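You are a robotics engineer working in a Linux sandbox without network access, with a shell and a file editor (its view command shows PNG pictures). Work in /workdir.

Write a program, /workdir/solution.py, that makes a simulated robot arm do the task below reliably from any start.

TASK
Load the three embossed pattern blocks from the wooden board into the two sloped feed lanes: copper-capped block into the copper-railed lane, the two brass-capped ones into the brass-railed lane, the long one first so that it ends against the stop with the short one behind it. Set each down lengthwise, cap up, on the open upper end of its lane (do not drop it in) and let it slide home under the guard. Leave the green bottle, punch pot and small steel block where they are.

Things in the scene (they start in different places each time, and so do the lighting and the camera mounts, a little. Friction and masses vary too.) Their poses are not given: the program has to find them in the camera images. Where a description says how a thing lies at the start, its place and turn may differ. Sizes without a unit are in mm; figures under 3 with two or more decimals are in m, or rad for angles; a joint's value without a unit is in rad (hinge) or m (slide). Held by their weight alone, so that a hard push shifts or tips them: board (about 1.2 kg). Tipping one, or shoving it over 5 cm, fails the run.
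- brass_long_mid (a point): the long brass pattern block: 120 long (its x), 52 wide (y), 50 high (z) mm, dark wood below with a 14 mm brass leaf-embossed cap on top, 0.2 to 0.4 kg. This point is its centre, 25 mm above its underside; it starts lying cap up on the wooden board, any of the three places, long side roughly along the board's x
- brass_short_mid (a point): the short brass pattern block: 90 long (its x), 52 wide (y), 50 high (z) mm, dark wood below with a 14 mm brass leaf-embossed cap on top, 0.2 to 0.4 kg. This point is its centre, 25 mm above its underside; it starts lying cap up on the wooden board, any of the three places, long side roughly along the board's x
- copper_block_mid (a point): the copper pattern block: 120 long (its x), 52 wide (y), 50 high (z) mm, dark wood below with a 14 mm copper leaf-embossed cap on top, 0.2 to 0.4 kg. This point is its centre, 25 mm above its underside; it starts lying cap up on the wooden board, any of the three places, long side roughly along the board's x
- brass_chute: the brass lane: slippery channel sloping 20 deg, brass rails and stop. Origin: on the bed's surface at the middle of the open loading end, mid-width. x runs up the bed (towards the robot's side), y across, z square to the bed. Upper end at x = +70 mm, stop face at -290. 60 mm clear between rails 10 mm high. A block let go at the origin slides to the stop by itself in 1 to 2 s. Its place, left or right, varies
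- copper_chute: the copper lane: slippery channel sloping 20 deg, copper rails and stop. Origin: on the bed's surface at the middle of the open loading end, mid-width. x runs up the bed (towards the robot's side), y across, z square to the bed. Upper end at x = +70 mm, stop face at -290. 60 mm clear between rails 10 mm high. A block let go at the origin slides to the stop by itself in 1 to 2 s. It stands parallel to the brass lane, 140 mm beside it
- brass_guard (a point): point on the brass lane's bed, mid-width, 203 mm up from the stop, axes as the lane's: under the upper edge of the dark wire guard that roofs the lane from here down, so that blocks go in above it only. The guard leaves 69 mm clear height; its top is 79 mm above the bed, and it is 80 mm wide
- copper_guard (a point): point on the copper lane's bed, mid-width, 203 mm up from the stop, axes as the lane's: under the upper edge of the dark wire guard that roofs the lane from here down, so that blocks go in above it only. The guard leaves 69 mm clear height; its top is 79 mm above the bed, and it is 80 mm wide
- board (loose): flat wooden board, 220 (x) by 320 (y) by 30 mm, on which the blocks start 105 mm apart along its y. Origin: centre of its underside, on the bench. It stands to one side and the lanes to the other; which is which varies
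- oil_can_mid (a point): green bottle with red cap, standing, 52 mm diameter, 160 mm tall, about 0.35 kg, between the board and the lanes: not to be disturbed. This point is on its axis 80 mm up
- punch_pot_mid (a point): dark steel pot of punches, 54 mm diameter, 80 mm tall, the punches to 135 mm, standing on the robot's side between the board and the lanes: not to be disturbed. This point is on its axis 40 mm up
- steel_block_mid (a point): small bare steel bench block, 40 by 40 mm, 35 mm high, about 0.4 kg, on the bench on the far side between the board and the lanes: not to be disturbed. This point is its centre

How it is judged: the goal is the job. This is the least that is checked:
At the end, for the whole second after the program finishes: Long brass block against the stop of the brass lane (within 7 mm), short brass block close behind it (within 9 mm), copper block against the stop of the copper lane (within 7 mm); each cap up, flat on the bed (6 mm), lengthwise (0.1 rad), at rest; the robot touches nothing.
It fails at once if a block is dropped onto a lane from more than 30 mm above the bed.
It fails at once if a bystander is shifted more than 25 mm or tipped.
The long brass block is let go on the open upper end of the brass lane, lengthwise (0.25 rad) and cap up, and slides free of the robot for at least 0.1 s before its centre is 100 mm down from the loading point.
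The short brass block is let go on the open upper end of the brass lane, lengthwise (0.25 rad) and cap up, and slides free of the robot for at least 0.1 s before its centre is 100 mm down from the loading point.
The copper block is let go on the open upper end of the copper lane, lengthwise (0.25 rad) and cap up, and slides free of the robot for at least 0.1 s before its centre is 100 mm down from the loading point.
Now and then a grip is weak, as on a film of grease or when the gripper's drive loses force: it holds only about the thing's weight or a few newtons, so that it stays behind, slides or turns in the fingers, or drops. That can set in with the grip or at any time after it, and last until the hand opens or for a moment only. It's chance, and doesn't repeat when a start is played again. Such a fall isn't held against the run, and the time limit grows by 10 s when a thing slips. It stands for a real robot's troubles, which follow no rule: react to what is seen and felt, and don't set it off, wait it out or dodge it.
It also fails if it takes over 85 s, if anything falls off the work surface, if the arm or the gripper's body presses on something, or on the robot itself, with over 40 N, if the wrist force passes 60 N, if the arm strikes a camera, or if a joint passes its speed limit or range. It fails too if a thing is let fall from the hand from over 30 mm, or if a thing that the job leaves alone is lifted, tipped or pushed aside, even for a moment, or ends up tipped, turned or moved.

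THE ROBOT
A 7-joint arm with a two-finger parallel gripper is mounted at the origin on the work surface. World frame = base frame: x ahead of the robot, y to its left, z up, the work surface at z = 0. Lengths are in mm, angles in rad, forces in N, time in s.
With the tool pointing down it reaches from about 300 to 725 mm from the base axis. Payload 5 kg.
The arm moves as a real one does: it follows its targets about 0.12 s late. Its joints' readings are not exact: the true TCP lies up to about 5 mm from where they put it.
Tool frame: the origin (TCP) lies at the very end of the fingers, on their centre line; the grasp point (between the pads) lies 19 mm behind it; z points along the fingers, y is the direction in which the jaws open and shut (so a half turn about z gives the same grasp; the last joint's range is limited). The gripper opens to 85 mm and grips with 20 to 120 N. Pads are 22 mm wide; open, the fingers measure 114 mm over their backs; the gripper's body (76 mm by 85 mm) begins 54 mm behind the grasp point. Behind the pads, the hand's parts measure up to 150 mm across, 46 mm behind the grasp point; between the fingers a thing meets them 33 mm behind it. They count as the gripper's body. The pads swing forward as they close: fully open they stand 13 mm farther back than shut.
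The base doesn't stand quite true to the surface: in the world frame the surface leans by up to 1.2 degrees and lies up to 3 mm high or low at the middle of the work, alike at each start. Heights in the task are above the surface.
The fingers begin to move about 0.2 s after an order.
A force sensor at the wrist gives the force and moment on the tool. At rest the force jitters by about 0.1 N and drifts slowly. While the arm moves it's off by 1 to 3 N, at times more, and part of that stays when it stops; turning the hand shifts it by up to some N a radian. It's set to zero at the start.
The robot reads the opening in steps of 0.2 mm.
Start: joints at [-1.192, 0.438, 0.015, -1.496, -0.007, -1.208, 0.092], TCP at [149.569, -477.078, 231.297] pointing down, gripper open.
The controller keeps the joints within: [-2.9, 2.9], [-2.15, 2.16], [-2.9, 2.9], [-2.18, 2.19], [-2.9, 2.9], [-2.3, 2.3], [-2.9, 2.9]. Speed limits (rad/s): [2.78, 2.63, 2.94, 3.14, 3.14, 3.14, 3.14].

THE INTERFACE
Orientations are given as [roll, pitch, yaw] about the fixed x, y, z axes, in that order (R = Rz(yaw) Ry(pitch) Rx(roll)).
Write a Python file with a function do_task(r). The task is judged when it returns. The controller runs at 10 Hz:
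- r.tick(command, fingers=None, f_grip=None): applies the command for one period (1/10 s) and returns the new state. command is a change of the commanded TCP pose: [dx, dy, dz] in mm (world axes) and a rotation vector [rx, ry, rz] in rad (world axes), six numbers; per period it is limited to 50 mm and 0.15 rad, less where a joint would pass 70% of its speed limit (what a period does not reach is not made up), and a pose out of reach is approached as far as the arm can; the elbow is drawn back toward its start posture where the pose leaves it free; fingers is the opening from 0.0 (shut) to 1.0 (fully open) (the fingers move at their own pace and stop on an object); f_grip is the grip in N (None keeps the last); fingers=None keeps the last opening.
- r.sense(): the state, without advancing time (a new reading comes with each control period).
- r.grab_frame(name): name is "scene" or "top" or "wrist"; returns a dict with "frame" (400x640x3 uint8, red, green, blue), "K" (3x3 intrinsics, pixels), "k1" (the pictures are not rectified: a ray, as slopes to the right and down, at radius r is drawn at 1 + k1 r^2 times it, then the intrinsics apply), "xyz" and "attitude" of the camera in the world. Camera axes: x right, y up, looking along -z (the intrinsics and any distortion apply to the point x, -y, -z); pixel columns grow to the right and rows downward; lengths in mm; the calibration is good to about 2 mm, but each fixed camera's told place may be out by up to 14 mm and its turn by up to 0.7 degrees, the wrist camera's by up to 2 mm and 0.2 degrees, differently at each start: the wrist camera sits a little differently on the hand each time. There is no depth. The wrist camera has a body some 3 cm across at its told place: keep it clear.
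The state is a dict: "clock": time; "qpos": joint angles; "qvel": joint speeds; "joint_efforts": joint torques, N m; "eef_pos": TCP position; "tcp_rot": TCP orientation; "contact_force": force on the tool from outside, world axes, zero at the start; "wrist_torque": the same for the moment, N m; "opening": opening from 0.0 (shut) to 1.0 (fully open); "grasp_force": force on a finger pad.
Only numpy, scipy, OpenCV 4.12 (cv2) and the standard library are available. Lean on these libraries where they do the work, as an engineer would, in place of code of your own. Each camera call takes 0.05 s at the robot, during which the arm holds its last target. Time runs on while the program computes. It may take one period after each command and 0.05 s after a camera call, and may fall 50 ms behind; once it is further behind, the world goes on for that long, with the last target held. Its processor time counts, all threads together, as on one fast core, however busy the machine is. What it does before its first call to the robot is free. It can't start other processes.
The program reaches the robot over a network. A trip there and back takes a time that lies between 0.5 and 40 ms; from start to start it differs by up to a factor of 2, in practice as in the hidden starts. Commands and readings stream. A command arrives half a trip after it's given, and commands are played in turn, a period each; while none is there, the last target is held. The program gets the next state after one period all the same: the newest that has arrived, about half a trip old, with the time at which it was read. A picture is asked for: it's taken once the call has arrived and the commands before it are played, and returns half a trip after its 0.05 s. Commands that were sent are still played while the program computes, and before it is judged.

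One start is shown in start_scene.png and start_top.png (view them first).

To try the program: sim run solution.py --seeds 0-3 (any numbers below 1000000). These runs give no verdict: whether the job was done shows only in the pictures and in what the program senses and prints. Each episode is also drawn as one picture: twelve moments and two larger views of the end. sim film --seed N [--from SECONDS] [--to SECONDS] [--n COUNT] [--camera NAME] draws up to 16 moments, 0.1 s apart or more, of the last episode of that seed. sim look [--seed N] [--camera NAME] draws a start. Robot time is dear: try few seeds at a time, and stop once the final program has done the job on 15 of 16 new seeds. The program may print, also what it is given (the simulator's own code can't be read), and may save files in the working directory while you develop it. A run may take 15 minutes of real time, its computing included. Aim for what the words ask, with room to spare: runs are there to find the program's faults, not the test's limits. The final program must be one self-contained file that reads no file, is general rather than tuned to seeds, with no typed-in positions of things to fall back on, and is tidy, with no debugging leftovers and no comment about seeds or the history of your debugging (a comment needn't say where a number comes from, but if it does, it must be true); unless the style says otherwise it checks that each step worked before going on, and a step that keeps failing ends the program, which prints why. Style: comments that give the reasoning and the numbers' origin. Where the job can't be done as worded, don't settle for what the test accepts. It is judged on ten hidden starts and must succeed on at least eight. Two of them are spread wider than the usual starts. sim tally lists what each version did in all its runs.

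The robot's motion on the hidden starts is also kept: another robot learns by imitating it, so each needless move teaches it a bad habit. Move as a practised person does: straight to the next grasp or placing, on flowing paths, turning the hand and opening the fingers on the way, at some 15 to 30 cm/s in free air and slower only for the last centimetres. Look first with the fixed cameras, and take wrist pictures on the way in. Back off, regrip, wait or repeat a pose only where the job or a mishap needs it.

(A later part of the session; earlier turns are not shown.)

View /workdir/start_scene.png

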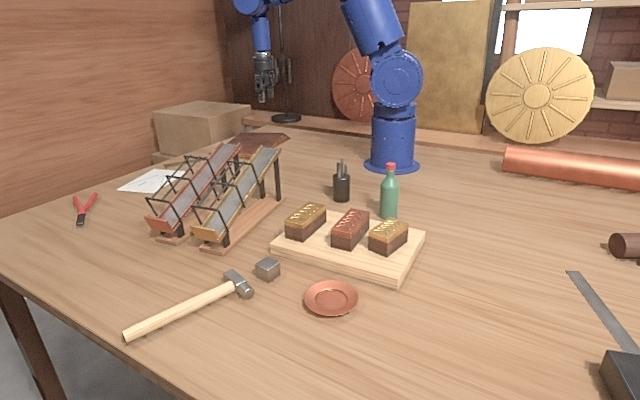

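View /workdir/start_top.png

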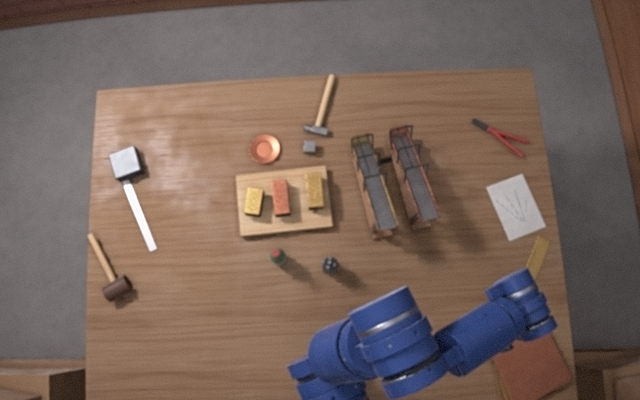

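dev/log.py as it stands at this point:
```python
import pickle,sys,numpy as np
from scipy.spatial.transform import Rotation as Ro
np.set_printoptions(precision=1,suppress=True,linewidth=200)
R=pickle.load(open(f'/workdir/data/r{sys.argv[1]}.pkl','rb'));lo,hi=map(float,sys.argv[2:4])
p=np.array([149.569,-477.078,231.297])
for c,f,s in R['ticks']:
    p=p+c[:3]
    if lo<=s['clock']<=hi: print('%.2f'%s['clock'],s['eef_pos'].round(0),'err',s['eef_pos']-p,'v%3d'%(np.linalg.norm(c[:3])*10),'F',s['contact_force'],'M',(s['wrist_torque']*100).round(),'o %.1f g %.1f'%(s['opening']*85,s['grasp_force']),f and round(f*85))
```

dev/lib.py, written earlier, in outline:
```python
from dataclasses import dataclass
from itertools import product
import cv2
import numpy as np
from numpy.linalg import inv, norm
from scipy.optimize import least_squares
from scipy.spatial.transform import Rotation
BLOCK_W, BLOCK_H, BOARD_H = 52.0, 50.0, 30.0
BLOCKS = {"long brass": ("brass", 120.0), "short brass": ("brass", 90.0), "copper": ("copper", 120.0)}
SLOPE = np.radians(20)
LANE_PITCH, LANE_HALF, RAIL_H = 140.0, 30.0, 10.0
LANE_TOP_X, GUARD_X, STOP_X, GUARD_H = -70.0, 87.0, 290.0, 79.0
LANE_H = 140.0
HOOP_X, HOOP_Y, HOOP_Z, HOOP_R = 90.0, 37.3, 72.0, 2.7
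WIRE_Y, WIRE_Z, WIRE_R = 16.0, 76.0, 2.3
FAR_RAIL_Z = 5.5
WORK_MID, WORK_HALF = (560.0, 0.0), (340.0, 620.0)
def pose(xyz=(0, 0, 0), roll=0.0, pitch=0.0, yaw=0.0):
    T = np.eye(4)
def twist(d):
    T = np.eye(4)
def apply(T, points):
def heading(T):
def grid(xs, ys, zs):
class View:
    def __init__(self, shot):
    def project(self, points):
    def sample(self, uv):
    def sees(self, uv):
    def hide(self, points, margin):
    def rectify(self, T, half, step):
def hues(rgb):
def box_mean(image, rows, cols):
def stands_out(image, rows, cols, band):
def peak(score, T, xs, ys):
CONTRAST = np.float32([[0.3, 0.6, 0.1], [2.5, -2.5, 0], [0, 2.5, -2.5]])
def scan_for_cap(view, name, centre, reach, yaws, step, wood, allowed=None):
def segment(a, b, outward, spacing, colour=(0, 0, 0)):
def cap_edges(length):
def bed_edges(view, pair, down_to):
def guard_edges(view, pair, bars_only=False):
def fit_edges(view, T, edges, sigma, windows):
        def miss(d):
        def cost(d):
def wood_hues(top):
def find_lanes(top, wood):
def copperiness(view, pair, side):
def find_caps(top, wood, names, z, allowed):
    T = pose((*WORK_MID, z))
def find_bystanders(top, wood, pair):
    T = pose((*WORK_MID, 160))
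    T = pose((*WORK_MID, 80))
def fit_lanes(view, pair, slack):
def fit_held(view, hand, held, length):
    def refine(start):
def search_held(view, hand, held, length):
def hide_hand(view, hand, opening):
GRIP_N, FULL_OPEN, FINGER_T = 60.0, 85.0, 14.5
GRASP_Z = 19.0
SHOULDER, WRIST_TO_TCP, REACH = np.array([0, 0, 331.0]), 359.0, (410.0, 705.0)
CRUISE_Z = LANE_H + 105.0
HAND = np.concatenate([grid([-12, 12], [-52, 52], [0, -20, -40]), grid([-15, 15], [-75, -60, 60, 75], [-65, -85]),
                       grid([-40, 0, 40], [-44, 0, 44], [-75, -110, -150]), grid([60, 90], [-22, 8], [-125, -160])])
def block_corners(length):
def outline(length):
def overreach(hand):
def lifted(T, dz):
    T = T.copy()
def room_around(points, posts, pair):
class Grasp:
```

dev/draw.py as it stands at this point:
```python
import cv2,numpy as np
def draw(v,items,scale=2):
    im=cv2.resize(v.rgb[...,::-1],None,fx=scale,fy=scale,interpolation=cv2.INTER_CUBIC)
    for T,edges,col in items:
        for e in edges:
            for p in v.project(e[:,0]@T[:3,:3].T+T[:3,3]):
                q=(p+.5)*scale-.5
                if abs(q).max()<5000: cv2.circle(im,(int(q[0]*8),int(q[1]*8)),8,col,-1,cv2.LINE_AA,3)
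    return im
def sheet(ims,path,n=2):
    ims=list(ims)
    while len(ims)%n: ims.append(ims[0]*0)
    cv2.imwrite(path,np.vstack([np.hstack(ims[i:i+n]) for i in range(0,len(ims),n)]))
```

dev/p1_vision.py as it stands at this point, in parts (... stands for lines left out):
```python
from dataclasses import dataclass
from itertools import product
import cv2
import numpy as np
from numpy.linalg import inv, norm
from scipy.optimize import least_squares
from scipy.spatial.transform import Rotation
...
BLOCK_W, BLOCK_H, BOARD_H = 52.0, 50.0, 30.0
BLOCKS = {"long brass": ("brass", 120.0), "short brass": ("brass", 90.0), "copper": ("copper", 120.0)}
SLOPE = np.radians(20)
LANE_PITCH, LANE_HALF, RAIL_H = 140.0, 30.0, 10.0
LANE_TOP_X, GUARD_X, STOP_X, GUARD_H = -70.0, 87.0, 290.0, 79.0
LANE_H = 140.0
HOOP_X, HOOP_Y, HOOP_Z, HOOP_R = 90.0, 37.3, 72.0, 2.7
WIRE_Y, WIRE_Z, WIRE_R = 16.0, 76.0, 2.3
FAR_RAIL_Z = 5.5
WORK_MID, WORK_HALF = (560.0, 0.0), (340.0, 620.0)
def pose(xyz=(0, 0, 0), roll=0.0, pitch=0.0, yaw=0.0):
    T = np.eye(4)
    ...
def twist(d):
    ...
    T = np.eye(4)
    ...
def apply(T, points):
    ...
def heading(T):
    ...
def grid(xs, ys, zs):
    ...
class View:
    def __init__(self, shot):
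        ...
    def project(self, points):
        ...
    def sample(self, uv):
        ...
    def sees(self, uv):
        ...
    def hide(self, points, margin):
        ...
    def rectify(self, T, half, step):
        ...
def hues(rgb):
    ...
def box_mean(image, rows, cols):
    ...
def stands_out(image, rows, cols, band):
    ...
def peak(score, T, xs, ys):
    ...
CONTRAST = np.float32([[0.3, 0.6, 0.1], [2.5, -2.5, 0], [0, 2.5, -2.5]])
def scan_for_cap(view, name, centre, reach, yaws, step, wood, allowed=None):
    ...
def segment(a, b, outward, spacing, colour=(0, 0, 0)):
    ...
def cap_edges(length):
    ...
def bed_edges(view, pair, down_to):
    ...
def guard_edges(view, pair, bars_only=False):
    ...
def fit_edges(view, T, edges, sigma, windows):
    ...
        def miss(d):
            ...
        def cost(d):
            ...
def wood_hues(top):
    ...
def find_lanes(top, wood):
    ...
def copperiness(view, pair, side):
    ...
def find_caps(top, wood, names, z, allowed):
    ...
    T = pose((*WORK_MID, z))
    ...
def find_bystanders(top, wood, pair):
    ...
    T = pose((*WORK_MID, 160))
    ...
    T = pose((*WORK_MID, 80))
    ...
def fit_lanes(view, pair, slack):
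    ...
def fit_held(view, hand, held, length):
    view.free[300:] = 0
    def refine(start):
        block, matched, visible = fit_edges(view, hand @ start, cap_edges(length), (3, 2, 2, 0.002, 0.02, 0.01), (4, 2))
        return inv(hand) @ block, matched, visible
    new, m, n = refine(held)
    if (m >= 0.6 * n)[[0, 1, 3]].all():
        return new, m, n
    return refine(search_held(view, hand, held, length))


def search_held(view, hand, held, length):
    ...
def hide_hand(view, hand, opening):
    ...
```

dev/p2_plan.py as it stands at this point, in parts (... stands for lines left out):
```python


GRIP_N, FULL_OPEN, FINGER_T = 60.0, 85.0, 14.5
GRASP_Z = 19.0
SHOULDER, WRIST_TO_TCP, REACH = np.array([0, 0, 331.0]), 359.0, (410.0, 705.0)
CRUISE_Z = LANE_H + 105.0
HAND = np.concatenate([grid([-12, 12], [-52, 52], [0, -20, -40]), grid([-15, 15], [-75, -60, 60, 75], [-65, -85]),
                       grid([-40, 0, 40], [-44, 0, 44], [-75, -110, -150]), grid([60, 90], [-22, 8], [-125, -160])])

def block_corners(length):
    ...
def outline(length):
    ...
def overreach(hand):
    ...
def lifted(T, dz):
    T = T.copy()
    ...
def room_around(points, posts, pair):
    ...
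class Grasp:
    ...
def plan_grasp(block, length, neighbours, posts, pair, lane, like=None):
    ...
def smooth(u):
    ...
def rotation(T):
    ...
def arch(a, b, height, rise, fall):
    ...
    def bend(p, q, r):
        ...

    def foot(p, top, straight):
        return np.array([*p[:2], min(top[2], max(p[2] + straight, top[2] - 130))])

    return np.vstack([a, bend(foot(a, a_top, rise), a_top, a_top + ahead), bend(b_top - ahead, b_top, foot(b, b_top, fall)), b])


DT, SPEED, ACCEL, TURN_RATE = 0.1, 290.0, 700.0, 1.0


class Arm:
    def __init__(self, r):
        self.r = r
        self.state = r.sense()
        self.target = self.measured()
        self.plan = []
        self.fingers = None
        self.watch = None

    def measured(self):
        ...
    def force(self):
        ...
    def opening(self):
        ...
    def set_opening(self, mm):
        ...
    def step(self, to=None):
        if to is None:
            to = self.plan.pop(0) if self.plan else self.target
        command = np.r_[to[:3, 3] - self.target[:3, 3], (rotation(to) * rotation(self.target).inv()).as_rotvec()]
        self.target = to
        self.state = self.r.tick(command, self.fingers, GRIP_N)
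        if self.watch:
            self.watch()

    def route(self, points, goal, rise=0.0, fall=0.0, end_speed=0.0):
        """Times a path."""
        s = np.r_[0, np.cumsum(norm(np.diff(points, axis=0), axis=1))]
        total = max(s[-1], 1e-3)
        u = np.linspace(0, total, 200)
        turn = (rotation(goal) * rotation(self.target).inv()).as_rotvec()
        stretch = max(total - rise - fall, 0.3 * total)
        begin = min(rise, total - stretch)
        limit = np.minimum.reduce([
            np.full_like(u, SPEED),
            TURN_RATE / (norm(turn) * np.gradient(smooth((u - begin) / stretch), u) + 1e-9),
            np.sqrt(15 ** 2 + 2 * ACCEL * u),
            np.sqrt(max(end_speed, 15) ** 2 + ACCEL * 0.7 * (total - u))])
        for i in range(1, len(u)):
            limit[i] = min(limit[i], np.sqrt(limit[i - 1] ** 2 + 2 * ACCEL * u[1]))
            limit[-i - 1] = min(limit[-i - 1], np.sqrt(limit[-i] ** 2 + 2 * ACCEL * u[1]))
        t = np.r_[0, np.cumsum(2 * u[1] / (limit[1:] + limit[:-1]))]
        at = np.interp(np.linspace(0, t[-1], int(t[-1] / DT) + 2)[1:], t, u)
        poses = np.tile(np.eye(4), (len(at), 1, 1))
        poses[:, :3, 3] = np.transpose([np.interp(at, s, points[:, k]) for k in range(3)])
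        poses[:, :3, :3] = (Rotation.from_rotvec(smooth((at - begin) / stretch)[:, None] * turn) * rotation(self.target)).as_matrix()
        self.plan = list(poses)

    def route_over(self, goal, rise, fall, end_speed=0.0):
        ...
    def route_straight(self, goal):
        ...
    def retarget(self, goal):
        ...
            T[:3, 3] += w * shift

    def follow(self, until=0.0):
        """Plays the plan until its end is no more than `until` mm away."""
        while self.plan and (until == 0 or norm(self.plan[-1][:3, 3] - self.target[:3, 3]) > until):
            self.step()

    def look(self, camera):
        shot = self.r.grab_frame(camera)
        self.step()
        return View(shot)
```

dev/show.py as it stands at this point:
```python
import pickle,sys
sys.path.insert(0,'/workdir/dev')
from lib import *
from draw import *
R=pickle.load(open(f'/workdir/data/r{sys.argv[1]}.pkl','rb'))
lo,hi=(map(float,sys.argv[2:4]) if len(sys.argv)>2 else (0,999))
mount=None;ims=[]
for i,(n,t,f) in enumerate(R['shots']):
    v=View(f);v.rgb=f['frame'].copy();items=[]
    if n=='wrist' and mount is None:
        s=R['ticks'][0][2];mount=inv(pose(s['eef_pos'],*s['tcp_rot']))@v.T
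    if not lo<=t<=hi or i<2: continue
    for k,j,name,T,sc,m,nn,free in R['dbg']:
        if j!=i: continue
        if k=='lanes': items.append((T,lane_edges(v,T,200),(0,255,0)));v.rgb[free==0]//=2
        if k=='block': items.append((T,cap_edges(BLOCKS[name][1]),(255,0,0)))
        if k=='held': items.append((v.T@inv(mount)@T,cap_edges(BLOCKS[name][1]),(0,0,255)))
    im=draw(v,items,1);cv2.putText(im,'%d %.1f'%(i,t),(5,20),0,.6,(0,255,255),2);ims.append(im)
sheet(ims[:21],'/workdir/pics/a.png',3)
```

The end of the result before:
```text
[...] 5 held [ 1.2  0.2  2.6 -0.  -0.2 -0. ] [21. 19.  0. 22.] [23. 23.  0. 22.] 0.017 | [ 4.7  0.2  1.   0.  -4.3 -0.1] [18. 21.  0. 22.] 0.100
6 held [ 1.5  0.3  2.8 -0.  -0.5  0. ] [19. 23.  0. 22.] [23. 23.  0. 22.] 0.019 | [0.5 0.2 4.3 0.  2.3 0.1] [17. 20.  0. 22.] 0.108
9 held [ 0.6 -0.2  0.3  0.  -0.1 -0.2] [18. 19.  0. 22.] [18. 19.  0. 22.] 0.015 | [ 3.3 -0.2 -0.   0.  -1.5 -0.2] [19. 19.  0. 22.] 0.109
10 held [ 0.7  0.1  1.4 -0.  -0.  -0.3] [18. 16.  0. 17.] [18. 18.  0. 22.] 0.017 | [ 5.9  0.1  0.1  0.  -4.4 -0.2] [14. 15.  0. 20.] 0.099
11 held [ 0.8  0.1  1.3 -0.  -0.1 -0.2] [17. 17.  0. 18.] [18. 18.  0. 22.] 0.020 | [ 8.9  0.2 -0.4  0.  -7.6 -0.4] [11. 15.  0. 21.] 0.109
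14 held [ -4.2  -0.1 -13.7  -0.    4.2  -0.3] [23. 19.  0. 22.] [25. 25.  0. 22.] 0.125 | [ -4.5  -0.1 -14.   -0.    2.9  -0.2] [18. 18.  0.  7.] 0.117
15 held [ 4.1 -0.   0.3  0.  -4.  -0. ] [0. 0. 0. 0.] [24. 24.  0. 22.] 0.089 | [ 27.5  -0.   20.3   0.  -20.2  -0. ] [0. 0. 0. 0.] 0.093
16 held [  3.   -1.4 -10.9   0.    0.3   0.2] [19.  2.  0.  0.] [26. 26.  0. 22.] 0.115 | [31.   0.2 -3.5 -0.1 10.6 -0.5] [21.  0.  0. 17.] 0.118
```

```bash
cd /workdir; python3 - <<'E'
s=open('dev/p1_vision.py').read()
s=s.replace("if (m >= 0.6 * n)[[0, 1, 3]].all():","if m[0] + m[1] >= 0.55 * (n[0] + n[1]) and m[3] >= 0.5 * n[3]:")
open('dev/p1_vision.py','w').write(s)
s=open('dev/p2_plan.py').read()
s=s.replace("GRIP_N, FULL_OPEN, FINGER_T = 60.0, 85.0, 14.5","CLOSE_N, GRIP_N, FULL_OPEN, FINGER_T = 20.0, 50.0, 85.0, 14.5")
s=s.replace("290.0, 700.0, 1.0","280.0, 500.0, 1.0").replace("ACCEL * 0.7 *","ACCEL * 0.9 *")
s=s.replace("self.fingers = None\n","self.fingers, self.grip = None, CLOSE_N\n").replace("self.fingers, GRIP_N)","self.fingers, self.grip)")
s=s.replace('''    def look(self''','''    def brake(self):
        """Stops within three periods, on the planned path."""
        rest, self.plan, self.watch = [self.target] + self.plan[:2], [], None
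        if len(rest) == 3:
            for a, b, share in ((0, 1, 0.6), (0, 1, 0.9), (1, 2, 0.0)):
                T = rest[b].copy() if share else rest[a].copy()
                T[:3, 3] = (1 - share) * rest[a][:3, 3] + share * rest[b][:3, 3]
                self.step(T)

    def look(self''')
open('dev/p2_plan.py','w').write(s)
E
cat > dev/p3_task.py <<'E'


class Failed(Exception):
    pass


class Lost(Exception):
    pass


class Job:
    def __init__(self, r):
        self.arm = Arm(r)
        top = View(r.grab_frame("top"))
        self.mount = inv(self.arm.measured()) @ View(r.grab_frame("wrist")).T
        self.wood = wood_hues(top)
        score, self.pair, _, _ = find_lanes(top, self.wood)
        self.copper_side = np.sign(copperiness(top, self.pair, 1) - copperiness(top, self.pair, -1))
        self.blocks = find_caps(top, self.wood, list(BLOCKS), BOARD_H + BLOCK_H, lambda p: np.ones(len(p), bool))
        self.bottle, self.pot = find_bystanders(top, self.wood, self.pair)
        self.registered = False
        self.lane_slack = 12
        self.held = None

    def lane(self, name):
        side = self.copper_side * (1 if BLOCKS[name][0] == "copper" else -1)
        return self.pair @ pose((0, side * LANE_PITCH / 2, 0))

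    def upright(self, xyz, yaw):
        bench = self.pair @ pose(pitch=-SLOPE)
        bench[:3, 3] = xyz
        return bench @ pose(yaw=yaw - heading(bench))

    def grasp_for(self, name, like=None):
        others = [apply(T, outline(BLOCKS[n][1])) for n, T in self.blocks.items() if n != name]
        posts = [(self.bottle, 26, 125), (self.bottle, 14, 160), (self.pot, 27, 135)]
        return plan_grasp(self.blocks[name], BLOCKS[name][1], np.vstack(others + [np.zeros((0, 3))]), posts, self.pair, self.lane(name), like)

    def wrist_view(self):
        view = self.arm.look("wrist")
        return view, view.T @ inv(self.mount)

    def measure_block(self, view, name, reach):
        guess = self.blocks[name]
        score, block = scan_for_cap(view, name, apply(guess, (0, 0, BLOCK_H)), reach, heading(guess) + np.arange(-2, 3) * 0.06, 2.0, self.wood)
        block = self.upright(block[:3, 3], heading(block))
        block, m, n = fit_edges(view, block, cap_edges(BLOCKS[name][1]), (5, 5, 3, .002, .002, .05), (5, 2))
        good = m.sum() > 0.55 * n.sum() and m[:2].sum() > 25 and m[2:].sum() > 10
        DBG('block', view, name, block, score + 100 * (not good), m, n)
        if good:
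            self.blocks[name] = block
        return good

    def pick(self, name):
        arm = self.arm
        grasp = self.grasp_for(name)
        arm.route_over(grasp.hand, 25, 70)
        arm.follow(200)
        arm.set_opening(grasp.opening)
        view, hand = self.wrist_view()
        hide_hand(view, hand, arm.opening())
        guess = self.blocks[name][:2, 3].copy()
        if self.measure_block(view, name, 16 if self.registered else 44) and not self.registered:
            self.registered = True
            shift = self.blocks[name][:2, 3] - guess
            for T in [self.pair] + [T for n, T in self.blocks.items() if n != name]:
                T[:2, 3] += shift
            self.bottle, self.pot = self.bottle + shift, self.pot + shift
        arm.retarget(self.grasp_for(name, grasp).hand)
        arm.step()
        for other in self.blocks:
            if other != name:
                self.measure_block(view, other, 8)
        arm.follow(95)
        view, hand = self.wrist_view()
        hide_hand(view, hand, arm.opening())
        self.measure_block(view, name, 8)
        grasp = self.grasp_for(name, grasp)
        arm.retarget(grasp.hand)
        arm.set_opening(grasp.opening)
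        arm.follow()
        print(name, 'grasp', round(grasp.cost, 1), round(grasp.opening), round(np.degrees(grasp.tilt)))
        arm.set_opening(0)
        for _ in range(15):
            before = arm.opening()
            arm.step()
            if arm.opening() < BLOCK_W + 2 and (arm.state["grasp_force"] > 0.5 * CLOSE_N or before - arm.opening() < 0.5):
                break
        arm.grip = GRIP_N
        in_block = inv(grasp.block) @ grasp.hand
        in_block[1, 3] = 0
        self.held = inv(in_block)

    def check_grip(self):
        if self.arm.opening() < BLOCK_W - 6:
            raise Lost

    def measure_held(self, view, hand, name):
        held, m, n = fit_held(view, hand, self.held, BLOCKS[name][1])
        d = inv(self.held) @ held
        print('   held', d[:3, 3].round(1), np.degrees(rotation(d).as_euler('xyz')).round(1), m, n)
        DBG('held', view, name, held, 0, m, n)
        if m.sum() > 0.5 * n.sum():
            self.held = held

    def measure_lanes(self, view, hand, name):
        hide_hand(view, hand, BLOCK_W)
        view.hide(apply(hand @ self.held, block_corners(BLOCKS[name][1])), 5)
        pair, m, n = fit_lanes(view, self.pair, self.lane_slack)
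        good = m.sum() > max(90, 0.55 * n.sum())
        DBG('lanes', view, '', pair, 100 * (not good), m.sum(), n.sum())
        if good:
            self.pair, self.lane_slack = pair, 6
        return good

    def place(self, name):
        arm = self.arm

        def goal(gap):
            return lifted(self.lane(name) @ inv(self.held), gap)

        arm.watch = self.check_grip
        arm.route_over(goal(14), 50, 20, 25)
        while arm.target[2, 3] < CRUISE_Z - 45:
            arm.step()
        self.measure_held(*self.wrist_view(), name)
        arm.retarget(goal(14))
        for distance in (150, 65)[self.lane_slack == 6:]:
            arm.follow(distance)
            view, hand = self.wrist_view()
            self.measure_held(view, hand, name)
            self.measure_lanes(view, hand, name)
            arm.retarget(goal(14))
        arm.follow(3)
        forces = [arm.force()]
        arm.follow()
        gap = 14
        while gap > -9:
            forces.append(arm.force())
            gap -= 2.2 if gap > 3 else 1.0
            arm.step(goal(gap))
            push = (arm.force() - np.median(forces, 0))
            at = (inv(self.lane(name)) @ arm.measured() @ self.held)[:3, 3]
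            if 7 < at[2] < 12: print('   at rail', at.round(1))
            if push[2] > 3:
                break
        print('   touch', gap, at.round(1), push.round(1))
        arm.watch = None
        arm.set_opening(72)
        arm.step(goal(gap + 1))
        for _ in range(15):
            arm.step()
            if arm.opening() > BLOCK_W + 4:
                break
        arm.grip = CLOSE_N
        del self.blocks[name]

    def recover(self, name):
        arm = self.arm
        arm.brake()
        print("LOST", name, arm.state['clock'], arm.measured()[:3, 3].round())
        arm.grip = CLOSE_N
        arm.set_opening(72)
        if arm.target[2, 3] < 170:
            arm.route_straight(lifted(arm.target, 170 - arm.target[2, 3]))
            arm.follow()
        for _ in range(3):
            arm.step()
        view, hand = self.wrist_view()
        arm.look("top"), arm.look("scene")
        hide_hand(view, hand, arm.opening())
        found = [scan_for_cap(view, name, (*hand[:2, 3], z), 130, np.arange(-1.5, 1.6, 0.1), 3.0, self.wood) for z in (47, 77)]
        print([f[0] for f in found])
        score, block = max(found, key=lambda f: f[0])
        if score < 0.9:
            raise Failed("not found")
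        self.blocks[name] = block

    def run(self):
        while self.blocks:
            ready = [n for n in self.blocks if n != "short brass" or "long brass" not in self.blocks]
            name = min(ready, key=lambda n: self.grasp_for(n).cost)
            self.pick(name)
            try:
                self.place(name)
            except Lost:
                self.recover(name)
        self.arm.route_straight(lifted(self.arm.target, 80))
        self.arm.follow()
        for _ in range(3):
            self.arm.look("scene")
            self.arm.step()
            self.arm.step()
        self.arm.look("wrist")


def do_task(r):
    Job(r).run()
E
cat > dev/mk.sh <<'E'
cd /workdir; cat dev/p1_vision.py dev/p2_plan.py dev/p3_task.py > dev/lib.py; cat dev/lib.py dev/harness.py > dev/t.py
E
sed -i 's/lane_edges(v,T,200)/bed_edges(v,T,160)+guard_edges(v,T)/' dev/show.py
sh dev/mk.sh; sim run dev/t.py --seeds 5-8
```

```text
seed 5: ran (36.74 s, 0.08 s of it while the program computed)
  peaks (forces smoothed over 0.04 s; joint_speed as a share of its limit): {'wrist_N': 56.14, 'joint_speed': 0.22}
  printed:
       block copper [548.3 389.3  31.3] [-0.   0.   0.7] 1.35 [38 37  9 16] [38 37 11 22]
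       block long brass [530.1 286.3  30.2] [-0.  -0.   8.6] 1.57 [38 31 21 22] [38 38 22 22]
       block short brass [587.9 188.4  28.4] [-0.  -0.  43.3] 1.46 [15 14 13 21] [28 28 22 22]
       block copper [548.4 388.3  30.6] [0. 0. 0.] 1.49 [29 38 21 22] [38 38 22 22]
    copper grasp 0.0 72 10
       held [ 1.1 -0.5  0.9] [ 0.  -0.2 -0. ] [13. 20.  0. 22.] [24. 24.  0. 22.]
       held [-0.3  0.1 -1.5] [0.  0.4 0.6] [19. 15.  0. 19.] [24. 24.  0. 22.]
       lanes  [ 368.8 -294.1  133.9] [ 0.4 20.8 -4.1] 100 116 231
       held [ 0.4 -0.2 -2.2] [ 0.   0.2 -0.5] [16. 15.  0. 22.] [24. 24.  0. 22.]
       lanes  [ 368.6 -293.6  136.3] [ 1.  20.4 -3.6] 100 109 244
       at rail [-4.  -1.2 10.7]
       at rail [-2.7 -0.8  9. ]
       touch 5.200000000000001 [-2.7 -0.8  9. ] [ 7.2  1.1 35.5]
       block long brass [530.7 286.2  31.1] [ 0.  -0.   8.9] 1.58 [37 37 21 21] [38 38 22 22]
       block short brass [589.4 185.5  27.3] [-0.  -0.  42.8] 1.63 [13 28  0 19] [28 28 22 22]
       block long brass [530.7 286.   29.5] [-0.  -0.   8.7] 1.69 [36 38 22 22] [38 38 22 22]
    long brass grasp 0.0 72 10
    LOST long brass 15.25 [531. 280. 166.]
    [1.1693718433380127, 1.3766279220581055]
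       block long brass [527.2 281.8  29.4] [-0.   0.   8.5] 1.66 [31 38 22 20] [38 38 22 22]
       block short brass [589.4 186.4  26.5] [-0. -0. 43.] 1.59 [26  0 18 21] [28 28 22 22]
       block long brass [527.  281.7  29.1] [-0.  -0.   8.4] 1.68 [38 38 22 22] [38 38 22 22]
    long brass grasp 0.1 72 10
       held [-0.7 -0.1 -1.5] [-0.  -0.2  0.1] [15. 16.  0. 15.] [23. 23.  0. 22.]
       held [ 0.3 -0.3 -1.7] [ 0.  -0.1 -0. ] [23. 22.  0. 18.] [24. 24.  0. 22.]
       lanes  [ 365.  -293.5  139.6] [ 1.3 19.8 -4.2] 100 85 272
       held [-0.9 -0.  -0.6] [-0.  -0.4  0.1] [24. 17.  0. 16.] [24. 23.  0. 22.]
       lanes  [ 365.8 -293.9  140. ] [ 1.1 19.6 -3.8] 100 122 253
       at rail [-3.4 -0.4 10.9]
       at rail [-2.8 -0.5  8.6]
       at rail [-1.5 -1.   7.3]
       touch 3.000000000000001 [-1.5 -1.   7.3] [ 7.9  0.6 34.3]
       block short brass [589.5 187.4  25.9] [ 0.   0.  43.2] 1.6 [27 28 18 15] [28 28 22 22]
       block short brass [590.7 185.8  28.1] [-0. -0. 43.] 1.61 [23 17 21 19] [28 28 22 22]
    short brass grasp 0.0 72 10
       held [ 0.1 -0.2  0.3] [ 0.  -0.1  0. ] [18. 10.  0. 11.] [18. 18.  0. 22.]
       held [-0.3 -0.  -0.3] [ 0.  -0.3 -0.1] [18.  6.  0. 15.] [18. 18.  0. 22.]
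       lanes  [ 364.5 -293.1  135.4] [ 0.8 20.  -4.3] 100 89 277
       held [-0.2 -0.3 -1.5] [ 0.   0.  -0.1] [18. 14.  0. 22.] [18. 18.  0. 22.]
       lanes  [ 368.8 -294.3  138.3] [ 0.9 19.4 -3.8] 0 169 248
       at rail [-2.4 -0.5  9.8]
       touch -6.199999999999999 [ 1.7 -0.7 -3.3] [ 3.7  1.  13.6]
    REC 5
seed 6: ran (30.93 s, 0.23 s of it while the program computed)
  peaks (forces smoothed over 0.04 s; joint_speed as a share of its limit): {'wrist_N': 39.75, 'joint_speed': 0.23}
  printed:
       block long brass [ 535.8 -323.1   24.9] [-0.   0.  -4.3] 1.53 [33 29 13 21] [38 38 22 22]
       block copper [ 547.7 -229.2   27.3] [ -0.   -0.  -21.3] 1.16 [33 37 13 22] [38 38 22 22]
       block short brass [ 577.  -126.3   27. ] [0.  0.  0.7] 1.3 [28 13 22 15] [28 28 22 22]
       block long brass [ 534.3 -324.2   22.9] [ 0.   0.  -4.7] 1.63 [31 32 22 19] [38 38 22 22]
    long brass grasp 0.5 72 15
       held [ 1.4 -0.5  1.4] [ 0.   0.2 -0.3] [24. 21.  0. 17.] [24. 24.  0. 22.]
       held [0.  0.3 1.4] [-0.  -0.4  0.2] [17. 18.  0. 22.] [24. 24.  0. 22.]
       lanes  [482.4 315.1 148.7] [ 1.1 19.7 -1.7] 0 202 267
       held [0.4 0.  0.8] [ 0.  -1.  -0.2] [18. 17.  0. 22.] [24. 24.  0. 22.]
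       lanes  [482.8 315.8 147.1] [ 1.4 19.6 -1.8] 0 163 241
       at rail [-3.7  0.5 10.8]
       at rail [-2.9  0.3  8.4]
       touch -4.199999999999999 [ 0.9 -0.4 -2.1] [ 0.7 -0.2  3.8]
       block short brass [ 576.7 -127.9   23.5] [ 1.3 -0.4 -0.6] 1.6 [19 23  7 22] [27 28  7 22]
       block copper [ 549.6 -226.3   29. ] [  1.4   0.1 -21.4] 1.13 [38 37 22 17] [38 38 22 22]
       block short brass [ 575.5 -127.6   23.1] [ 1.3 -0.4 -0.1] 1.57 [28 26 21 21] [28 28 22 22]
    short brass grasp 0.5 72 15
       held [ 0.5 -0.5  1.6] [0.  0.1 0.2] [14. 13.  0. 18.] [19. 19.  0. 22.]
       held [0.2 0.2 1.5] [-0.  -0.4  0.2] [19. 14.  0. 19.] [19. 19.  0. 22.]
       lanes  [483.  315.6 147.2] [ 1.6 19.5 -1.7] 0 175 255
       at rail [-3.2  0.  10.8]
       at rail [-2.8  0.2  8.5]
       touch -6.199999999999999 [ 2.1 -0.3 -3.3] [ 2.4 -0.5  9.8]
       block copper [ 548.7 -225.5   29.2] [  1.6   0.  -20.4] 1.26 [32 27 14 18] [38 38 22 22]
       block copper [ 547.  -227.6   26.4] [  1.6   0.1 -20.9] 1.33 [33 36 22 22] [38 38 22 22]
    copper grasp 0.0 72 10
       held [ 0.9 -0.5  1.4] [ 0.  -0.6 -0.2] [14. 17.  0. 20.] [23. 24.  0. 22.]
       held [ 0.1 -0.2  0. ] [ 0.  -0.   0.1] [13. 20.  0. 21.] [23. 23.  0. 22.]
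       lanes  [482.8 315.3 149.1] [ 1.3 19.8 -1.8] 100 125 268
       at rail [-3.3  0.1 10.7]
       at rail [-2.7  0.2  8.5]
       touch -1.1999999999999993 [ 0.5 -0.3  1.2] [ 5.3 -0.2 23. ]
    REC 2
seed 7: ran (32.05 s, 0.23 s of it while the program computed)
  peaks (forces smoothed over 0.04 s; joint_speed as a share of its limit): {'wrist_N': 29.1, 'joint_speed': 0.28}
  printed:
       block long brass [533.6 197.1  30.7] [-0.  -0.   2.7] 1.51 [38 38 12 21] [38 38 22 22]
       block copper [537.4  84.   31.4] [ 0.   0.  13.7] 0.9 [21 20 18 16] [38 38 22 22]
       block short brass [590.4 285.4  30.7] [-0.  -0.   3.1] 1.36 [24 19 21 18] [28 28 22 22]
       block long brass [533.3 195.8  26.7] [ 0.  -0.   3.2] 1.54 [34 29 22 21] [38 38 22 22]
    long brass grasp 0.1 72 10
       held [ 1.2  0.6 -2.7] [-0.   0.2 -0.1] [16. 21.  0. 14.] [24. 24.  0. 22.]
       held [-0.5  0.1 -0. ] [-0.   0.5  0.3] [20. 23.  0. 21.] [24. 24.  0. 22.]
       lanes  [ 372.2 -278.2  139.9] [ 0.8 19.4 -4.9] 0 191 265
       held [-0.1  0.1  0.4] [-0.  -0.   0.1] [13. 18.  0. 22.] [24. 24.  0. 22.]
       lanes  [ 371.  -278.8  140. ] [ 0.9 19.4 -4.9] 0 189 262
       at rail [-3.3 -0.2 11. ]
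       at rail [-2.7 -0.4  8.7]
       touch -5.199999999999999 [ 1.5 -0.7 -2.7] [1.4 0.3 7.4]
       block short brass [588.9 284.3  30.2] [ 0.7 -0.7  2.5] 1.57 [24 24 10 20] [28 28 22 22]
       block copper [544.2  85.9  29.9] [ 0.6 -0.9 13.5] 0.73 [33 15  0 21] [38 21  0 22]
       block short brass [589.3 283.2  30.8] [ 0.7 -0.8  3.4] 1.57 [25 12 20 19] [28 28 22 22]
    short brass grasp 0.0 72 10
       held [ 0.5  0.1 -0.4] [-0.   0.  -0.4] [11. 17.  0. 22.] [19. 19.  0. 22.]
       held [0.3 0.4 0.2] [-0.  -0.2 -0.3] [10. 18.  0. 22.] [19. 19.  0. 22.]
       lanes  [ 370.9 -278.9  140.3] [ 0.8 19.4 -4.9] 0 190 261
       at rail [-3.3 -0.2 11. ]
       at rail [-2.7 -0.3  8.7]
       touch -3.1999999999999993 [ 0.8 -0.6 -0.9] [1.3 0.3 7.4]
       block copper [538.2  82.7  31.4] [ 0.5 -0.8 13.8] 101.16 [27  8 15 16] [38 38 22 22]
       block copper [538.2  83.1  30.7] [ 0.5 -0.8 13.7] 1.16 [32 23 17 22] [38 38 22 22]
    copper grasp 0.0 72 10
       held [ 0.8  0.8 -3.2] [-0.   0.2  0.1] [14. 16.  0. 22.] [24. 24.  0. 22.]
       held [-0.2 -0.6  1.3] [-0.  -0.1 -0.1] [12. 19.  0. 11.] [24. 24.  0. 22.]
       lanes  [ 372.6 -277.8  139.6] [ 0.8 19.4 -4.9] 0 187 290
       at rail [-3.5 -0.4 10.8]
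       at rail [-2.9 -0.6  8.6]
       touch -4.199999999999999 [ 1.6 -0.8 -1.1] [ 2.5  0.  13.5]
    REC 3
seed 8: ran (29.97 s, 0.21 s of it while the program computed)
  peaks (forces smoothed over 0.04 s; joint_speed as a share of its limit): {'wrist_N': 37.12, 'joint_speed': 0.23}
  printed:
       block copper [ 625.  -193.8   28.1] [ -0.   -0.  -15.8] 1.38 [37 38 10 18] [38 38 22 22]
       block long brass [ 614.2 -292.    27.3] [  0.   -0.  -15.3] 1.33 [24 30 22 22] [38 38 22 22]
       block short brass [ 541.7 -359.8   26.1] [  0.   -0.  -12.7] 1.34 [26 28 20 18] [28 28 22 22]
       block copper [ 622.6 -193.6   24.2] [  0.    0.  -15.6] 1.43 [28 32 22 13] [38 38 22 22]
    copper grasp 0.0 72 10
       held [2.1 0.8 0.2] [ 0.  -0.1 -0.5] [18. 19.  0. 20.] [24. 24.  0. 22.]
       held [-0.2 -0.2 -0.9] [-0.   0.7 -0.5] [18. 11.  0. 12.] [24. 24.  0. 22.]
       lanes  [453.5 128.4 145.3] [ 1.1 19.6  6.6] 0 142 211
       held [ 0.8 -0.4  1.3] [-0.  -0.2 -0.1] [20. 19.  0. 17.] [24. 24.  0. 22.]
       lanes  [453.5 129.5 143.8] [ 1.3 19.4  6.6] 100 127 239
       at rail [-3.5 -0.  10.9]
       at rail [-2.8 -0.1  8.8]
       touch -6.199999999999999 [ 1.5 -0.4 -4. ] [2.4 0.8 6.6]
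       block long brass [ 614.1 -292.6   26.4] [  1.1   0.  -15.5] 1.39 [38 37 22 20] [38 38 22 22]
       block short brass [ 541.3 -360.3   25.4] [  1.   -0.  -12.9] 1.36 [28 28 18 20] [28 28 22 22]
       block long brass [ 612.2 -292.8   24.1] [  1.1   0.  -15.2] 1.47 [31 31 22 22] [38 38 22 22]
    long brass grasp 0.0 70 10
       held [1.2 0.9 0.4] [-0.  -0.4  0. ] [13. 18.  0. 22.] [24. 24.  0. 22.]
       held [-0.2 -0.  -0.2] [-0.   0.2  0. ] [22. 16.  0. 14.] [24. 24.  0. 22.]
       lanes  [453.5 128.5 144.3] [ 1.2 19.5  6.6] 0 161 276
       at rail [-3.3  0.  10.9]
       at rail [-2.7 -0.1  8.9]
       touch -4.199999999999999 [ 0.9 -0.4 -2. ] [2.1 0.7 7.3]
       block short brass [ 541.5 -361.6   23.6] [  1.2  -0.1 -13. ] 1.45 [25 27 22 12] [28 28 22 22]
       block short brass [ 538.8 -361.9   20.5] [  1.2  -0.2 -11.6] 1.53 [25 27 19 15] [28 28 22 22]
    short brass grasp 0.0 72 10
       held [0.9 0.1 0.7] [ 0.  -0.1 -0.7] [13. 12.  0. 18.] [18. 19.  0. 22.]
       held [-1.8 -0.2 -0.6] [ 0.   0.2 -0.3] [16. 18.  0. 22.] [18. 18.  0. 22.]
       lanes  [453.9 128.4 144.2] [ 1.2 19.3  6.7] 100 148 270
       at rail [-3.4  0.1 10.7]
       at rail [-2.7 -0.1  8.6]
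       touch -7.199999999999999 [ 2.1 -0.5 -4.6] [ 5.5  1.2 23.6]
    REC 4
seed 5 drawn, picture: /workdir/pics/film_48_5.png
seed 6 drawn, picture: /workdir/pics/film_48_6.png
seed 7 drawn, picture: /workdir/pics/film_48_7.png
seed 8 drawn, picture: /workdir/pics/film_48_8.png
4 run
```

```bash
cd /workdir; python3 dev/log.py 5 14.0 15.4;python3 dev/log.py 5 9.3 11; cat > dev/a.py <<'E'
import pickle,sys
sys.path.insert(0,'/workdir/dev')
from lib import *
from draw import *
ims=[]
for r in map(int,sys.argv[1:]):
    R=pickle.load(open(f'/workdir/data/r{r}.pkl','rb'))
    for k,j,name,T,sc,m,n,free in R['dbg']:
        if k=='lanes' and sc:
            f=R['shots'][j][2];v=View(f);v.rgb=f['frame'].copy();v.rgb[free==0]//=2
            ims.append(draw(v,[(T,bed_edges(v,T,160)+guard_edges(v,T),(0,255,0))],2)[:620,150:1150])
sheet(ims[:8],'/workdir/pics/a.png',2)
E
python3 dev/a.py 5 2 4
```

View /workdir/pics/a.png

```text
14.05 [531. 286.  51.] err [0.5 0.1 1.7] v  0 F [-1.1 -1.7 -0.9] M [-13.  20.   7.] o 72.1 g 0.0 0.0
14.15 [531. 286.  49.] err [ 0.  -0.1  0.2] v  0 F [-1.6 -1.7 -0.1] M [-13.  20.   7.] o 72.1 g 0.0 0.0
14.25 [530. 285.  49.] err [-0.4 -0.4  0. ] v  0 F [-0.9 -1.7 -0.4] M [-11.  20.   6.] o 62.8 g 0.0 0.0
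14.35 [530. 285.  49.] err [-0.7 -0.6  0.1] v  0 F [-0.4 -0.  14.9] M [ 68. -39.  16.] o 51.7 g 20.4 0.0
14.45 [530. 285.  49.] err [-0.7 -0.7 -3.8] v 40 F [ 2.2  1.1 13.9] M [ 81. -66.   8.] o 51.1 g 49.5 0.0
14.55 [530. 285.  49.] err [ -1.2  -0.6 -12.4] v 85 F [-1.7 -2.  -2. ] M [-16.  28.   7.] o 51.1 g 52.3 0.0
14.65 [527. 283.  51.] err [ -3.8  -2.3 -24. ] v135 F [-1.2 -1.5 -3.3] M [-14.  31.   5.] o 51.5 g 23.2 0.0
14.75 [527. 283.  63.] err [ -3.2  -2.3 -30.5] v183 F [-0.9 -0.8 -2.6] M [-16.  24.   6.] o 51.5 g 15.0 0.0
14.85 [530. 284.  83.] err [ -1.2  -1.6 -33.9] v231 F [-1.  -2.8 -0.2] M [-10.  21.   7.] o 47.1 g 0.0 0.0
14.95 [530. 283. 106.] err [ -0.2  -0.7 -38.2] v271 F [-0.4 -1.7 -1.6] M [-10.  21.   8.] o 31.7 g 0.0 0.0
15.05 [530. 282. 131.] err [  0.8   1.2 -29. ] v164 F [-1.2  0.6  0.3] M [-13.  20.   8.] o 15.6 g 0.0 0.0
15.15 [531. 281. 153.] err [  2.    2.1 -14.9] v 82 F [-0.9 -0.7  1.2] M [-12.  18.   7.] o 0.8 g 0.0 0.0
15.25 [531. 280. 166.] err [ 2.  1. -5.] v 27 F [-2.4 -1.9  0.9] M [-12.  18.   7.] o 0.0 g 0.0 0.0
15.35 [530. 278. 170.] err [ 0.7 -0.4 -1. ] v  0 F [-1.2 -1.8 -0.5] M [-13.  18.   7.] o 0.0 g 0.0 72
9.30 [ 371. -213.  206.] err [ 1.6  2.5 13.9] v 93 F [-0.9 -2.2 -2.8] M [-12. -14.   6.] o 50.9 g 61.2 0.0
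9.40 [ 369. -216.  196.] err [-0.6  0.  11. ] v 77 F [-0.4 -0.9 -3.9] M [-10. -17.   5.] o 50.9 g 61.2 0.0
9.50 [ 368. -216.  188.] err [-0.9 -0.6  8.6] v 55 F [-0.5 -1.9 -3. ] M [ -8. -19.   5.] o 50.9 g 61.2 0.0
9.60 [ 368. -217.  182.] err [-1.  -0.9  6.3] v 36 F [-0.2 -1.9 -2. ] M [ -7. -19.   5.] o 50.9 g 61.2 0.0
9.70 [ 368. -217.  178.] err [-1.4 -1.4  4.3] v 21 F [ 0.  -1.  -2.4] M [ -6. -19.   4.] o 50.9 g 61.2 0.0
9.80 [ 368. -217.  175.] err [-1.3 -1.5  3.7] v 22 F [-0.3 -2.  -2.6] M [ -8. -18.   4.] o 50.9 g 61.2 0.0
9.90 [ 369. -217.  172.] err [-0.3 -0.8  3.5] v 21 F [-0.5 -0.6 -2.4] M [ -5. -19.   5.] o 50.9 g 61.2 0.0
10.00 [ 370. -216.  170.] err [ 0.3 -0.5  3.6] v 22 F [ 7.  -0.8 33.1] M [ 95. -28. -19.] o 50.9 g 65.5 0.0
10.10 [ 371. -217.  170.] err [ 1.9 -1.3  2.1] v 10 F [ 9.1 -0.1 43.7] M [137. -14. -30.] o 50.9 g 67.2 72
10.20 [ 371. -217.  170.] err [ 2.2 -1.5  2. ] v  0 F [ 8.9  0.  42.3] M [142.  -8. -30.] o 50.9 g 66.9 72
10.30 [ 370. -217.  169.] err [ 0.9 -0.9  1. ] v  0 F [-0.9 -1.4 -1.4] M [-12.  -9.   6.] o 60.4 g 0.2 72
10.40 [ 369. -216.  168.] err [-0.2 -0.2 -3.7] v 38 F [-0.7 -1.2  0.2] M [-6. -7.  5.] o 71.7 g 0.0 72
10.50 [ 369. -216.  168.] err [ -0.1  -0.4 -12.3] v 85 F [ 0.6 -1.4  0.3] M [-12. -18.   6.] o 72.1 g 0.1 72
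10.60 [ 365. -214.  171.] err [ -3.9   1.3 -22.1] v131 F [-1.2 -0.7 -0.9] M [-6. -8.  6.] o 72.1 g 0.0 72
10.70 [ 367. -215.  184.] err [ -3.9  -3.  -27. ] v178 F [-1.5 -1.7 -0.4] M [ -9. -10.   5.] o 72.1 g 0.0 72
10.80 [ 368. -214.  201.] err [ -6.8 -16.9 -26.2] v224 F [ 0.8 -1.7 -0.4] M [-12.  -8.   6.] o 72.1 g 0.0 72
10.90 [ 371. -207.  217.] err [-11.6 -32.9 -19.9] v265 F [-2.5 -2.3  0.7] M [-14.  -5.   6.] o 72.1 g 0.0 72
11.00 [ 378. -190.  231.] err [-13.2 -41.2 -12.1] v271 F [-0.3 -1.5  2. ] M [-13.  -6.   5.] o 72.1 g 0.0 72
```

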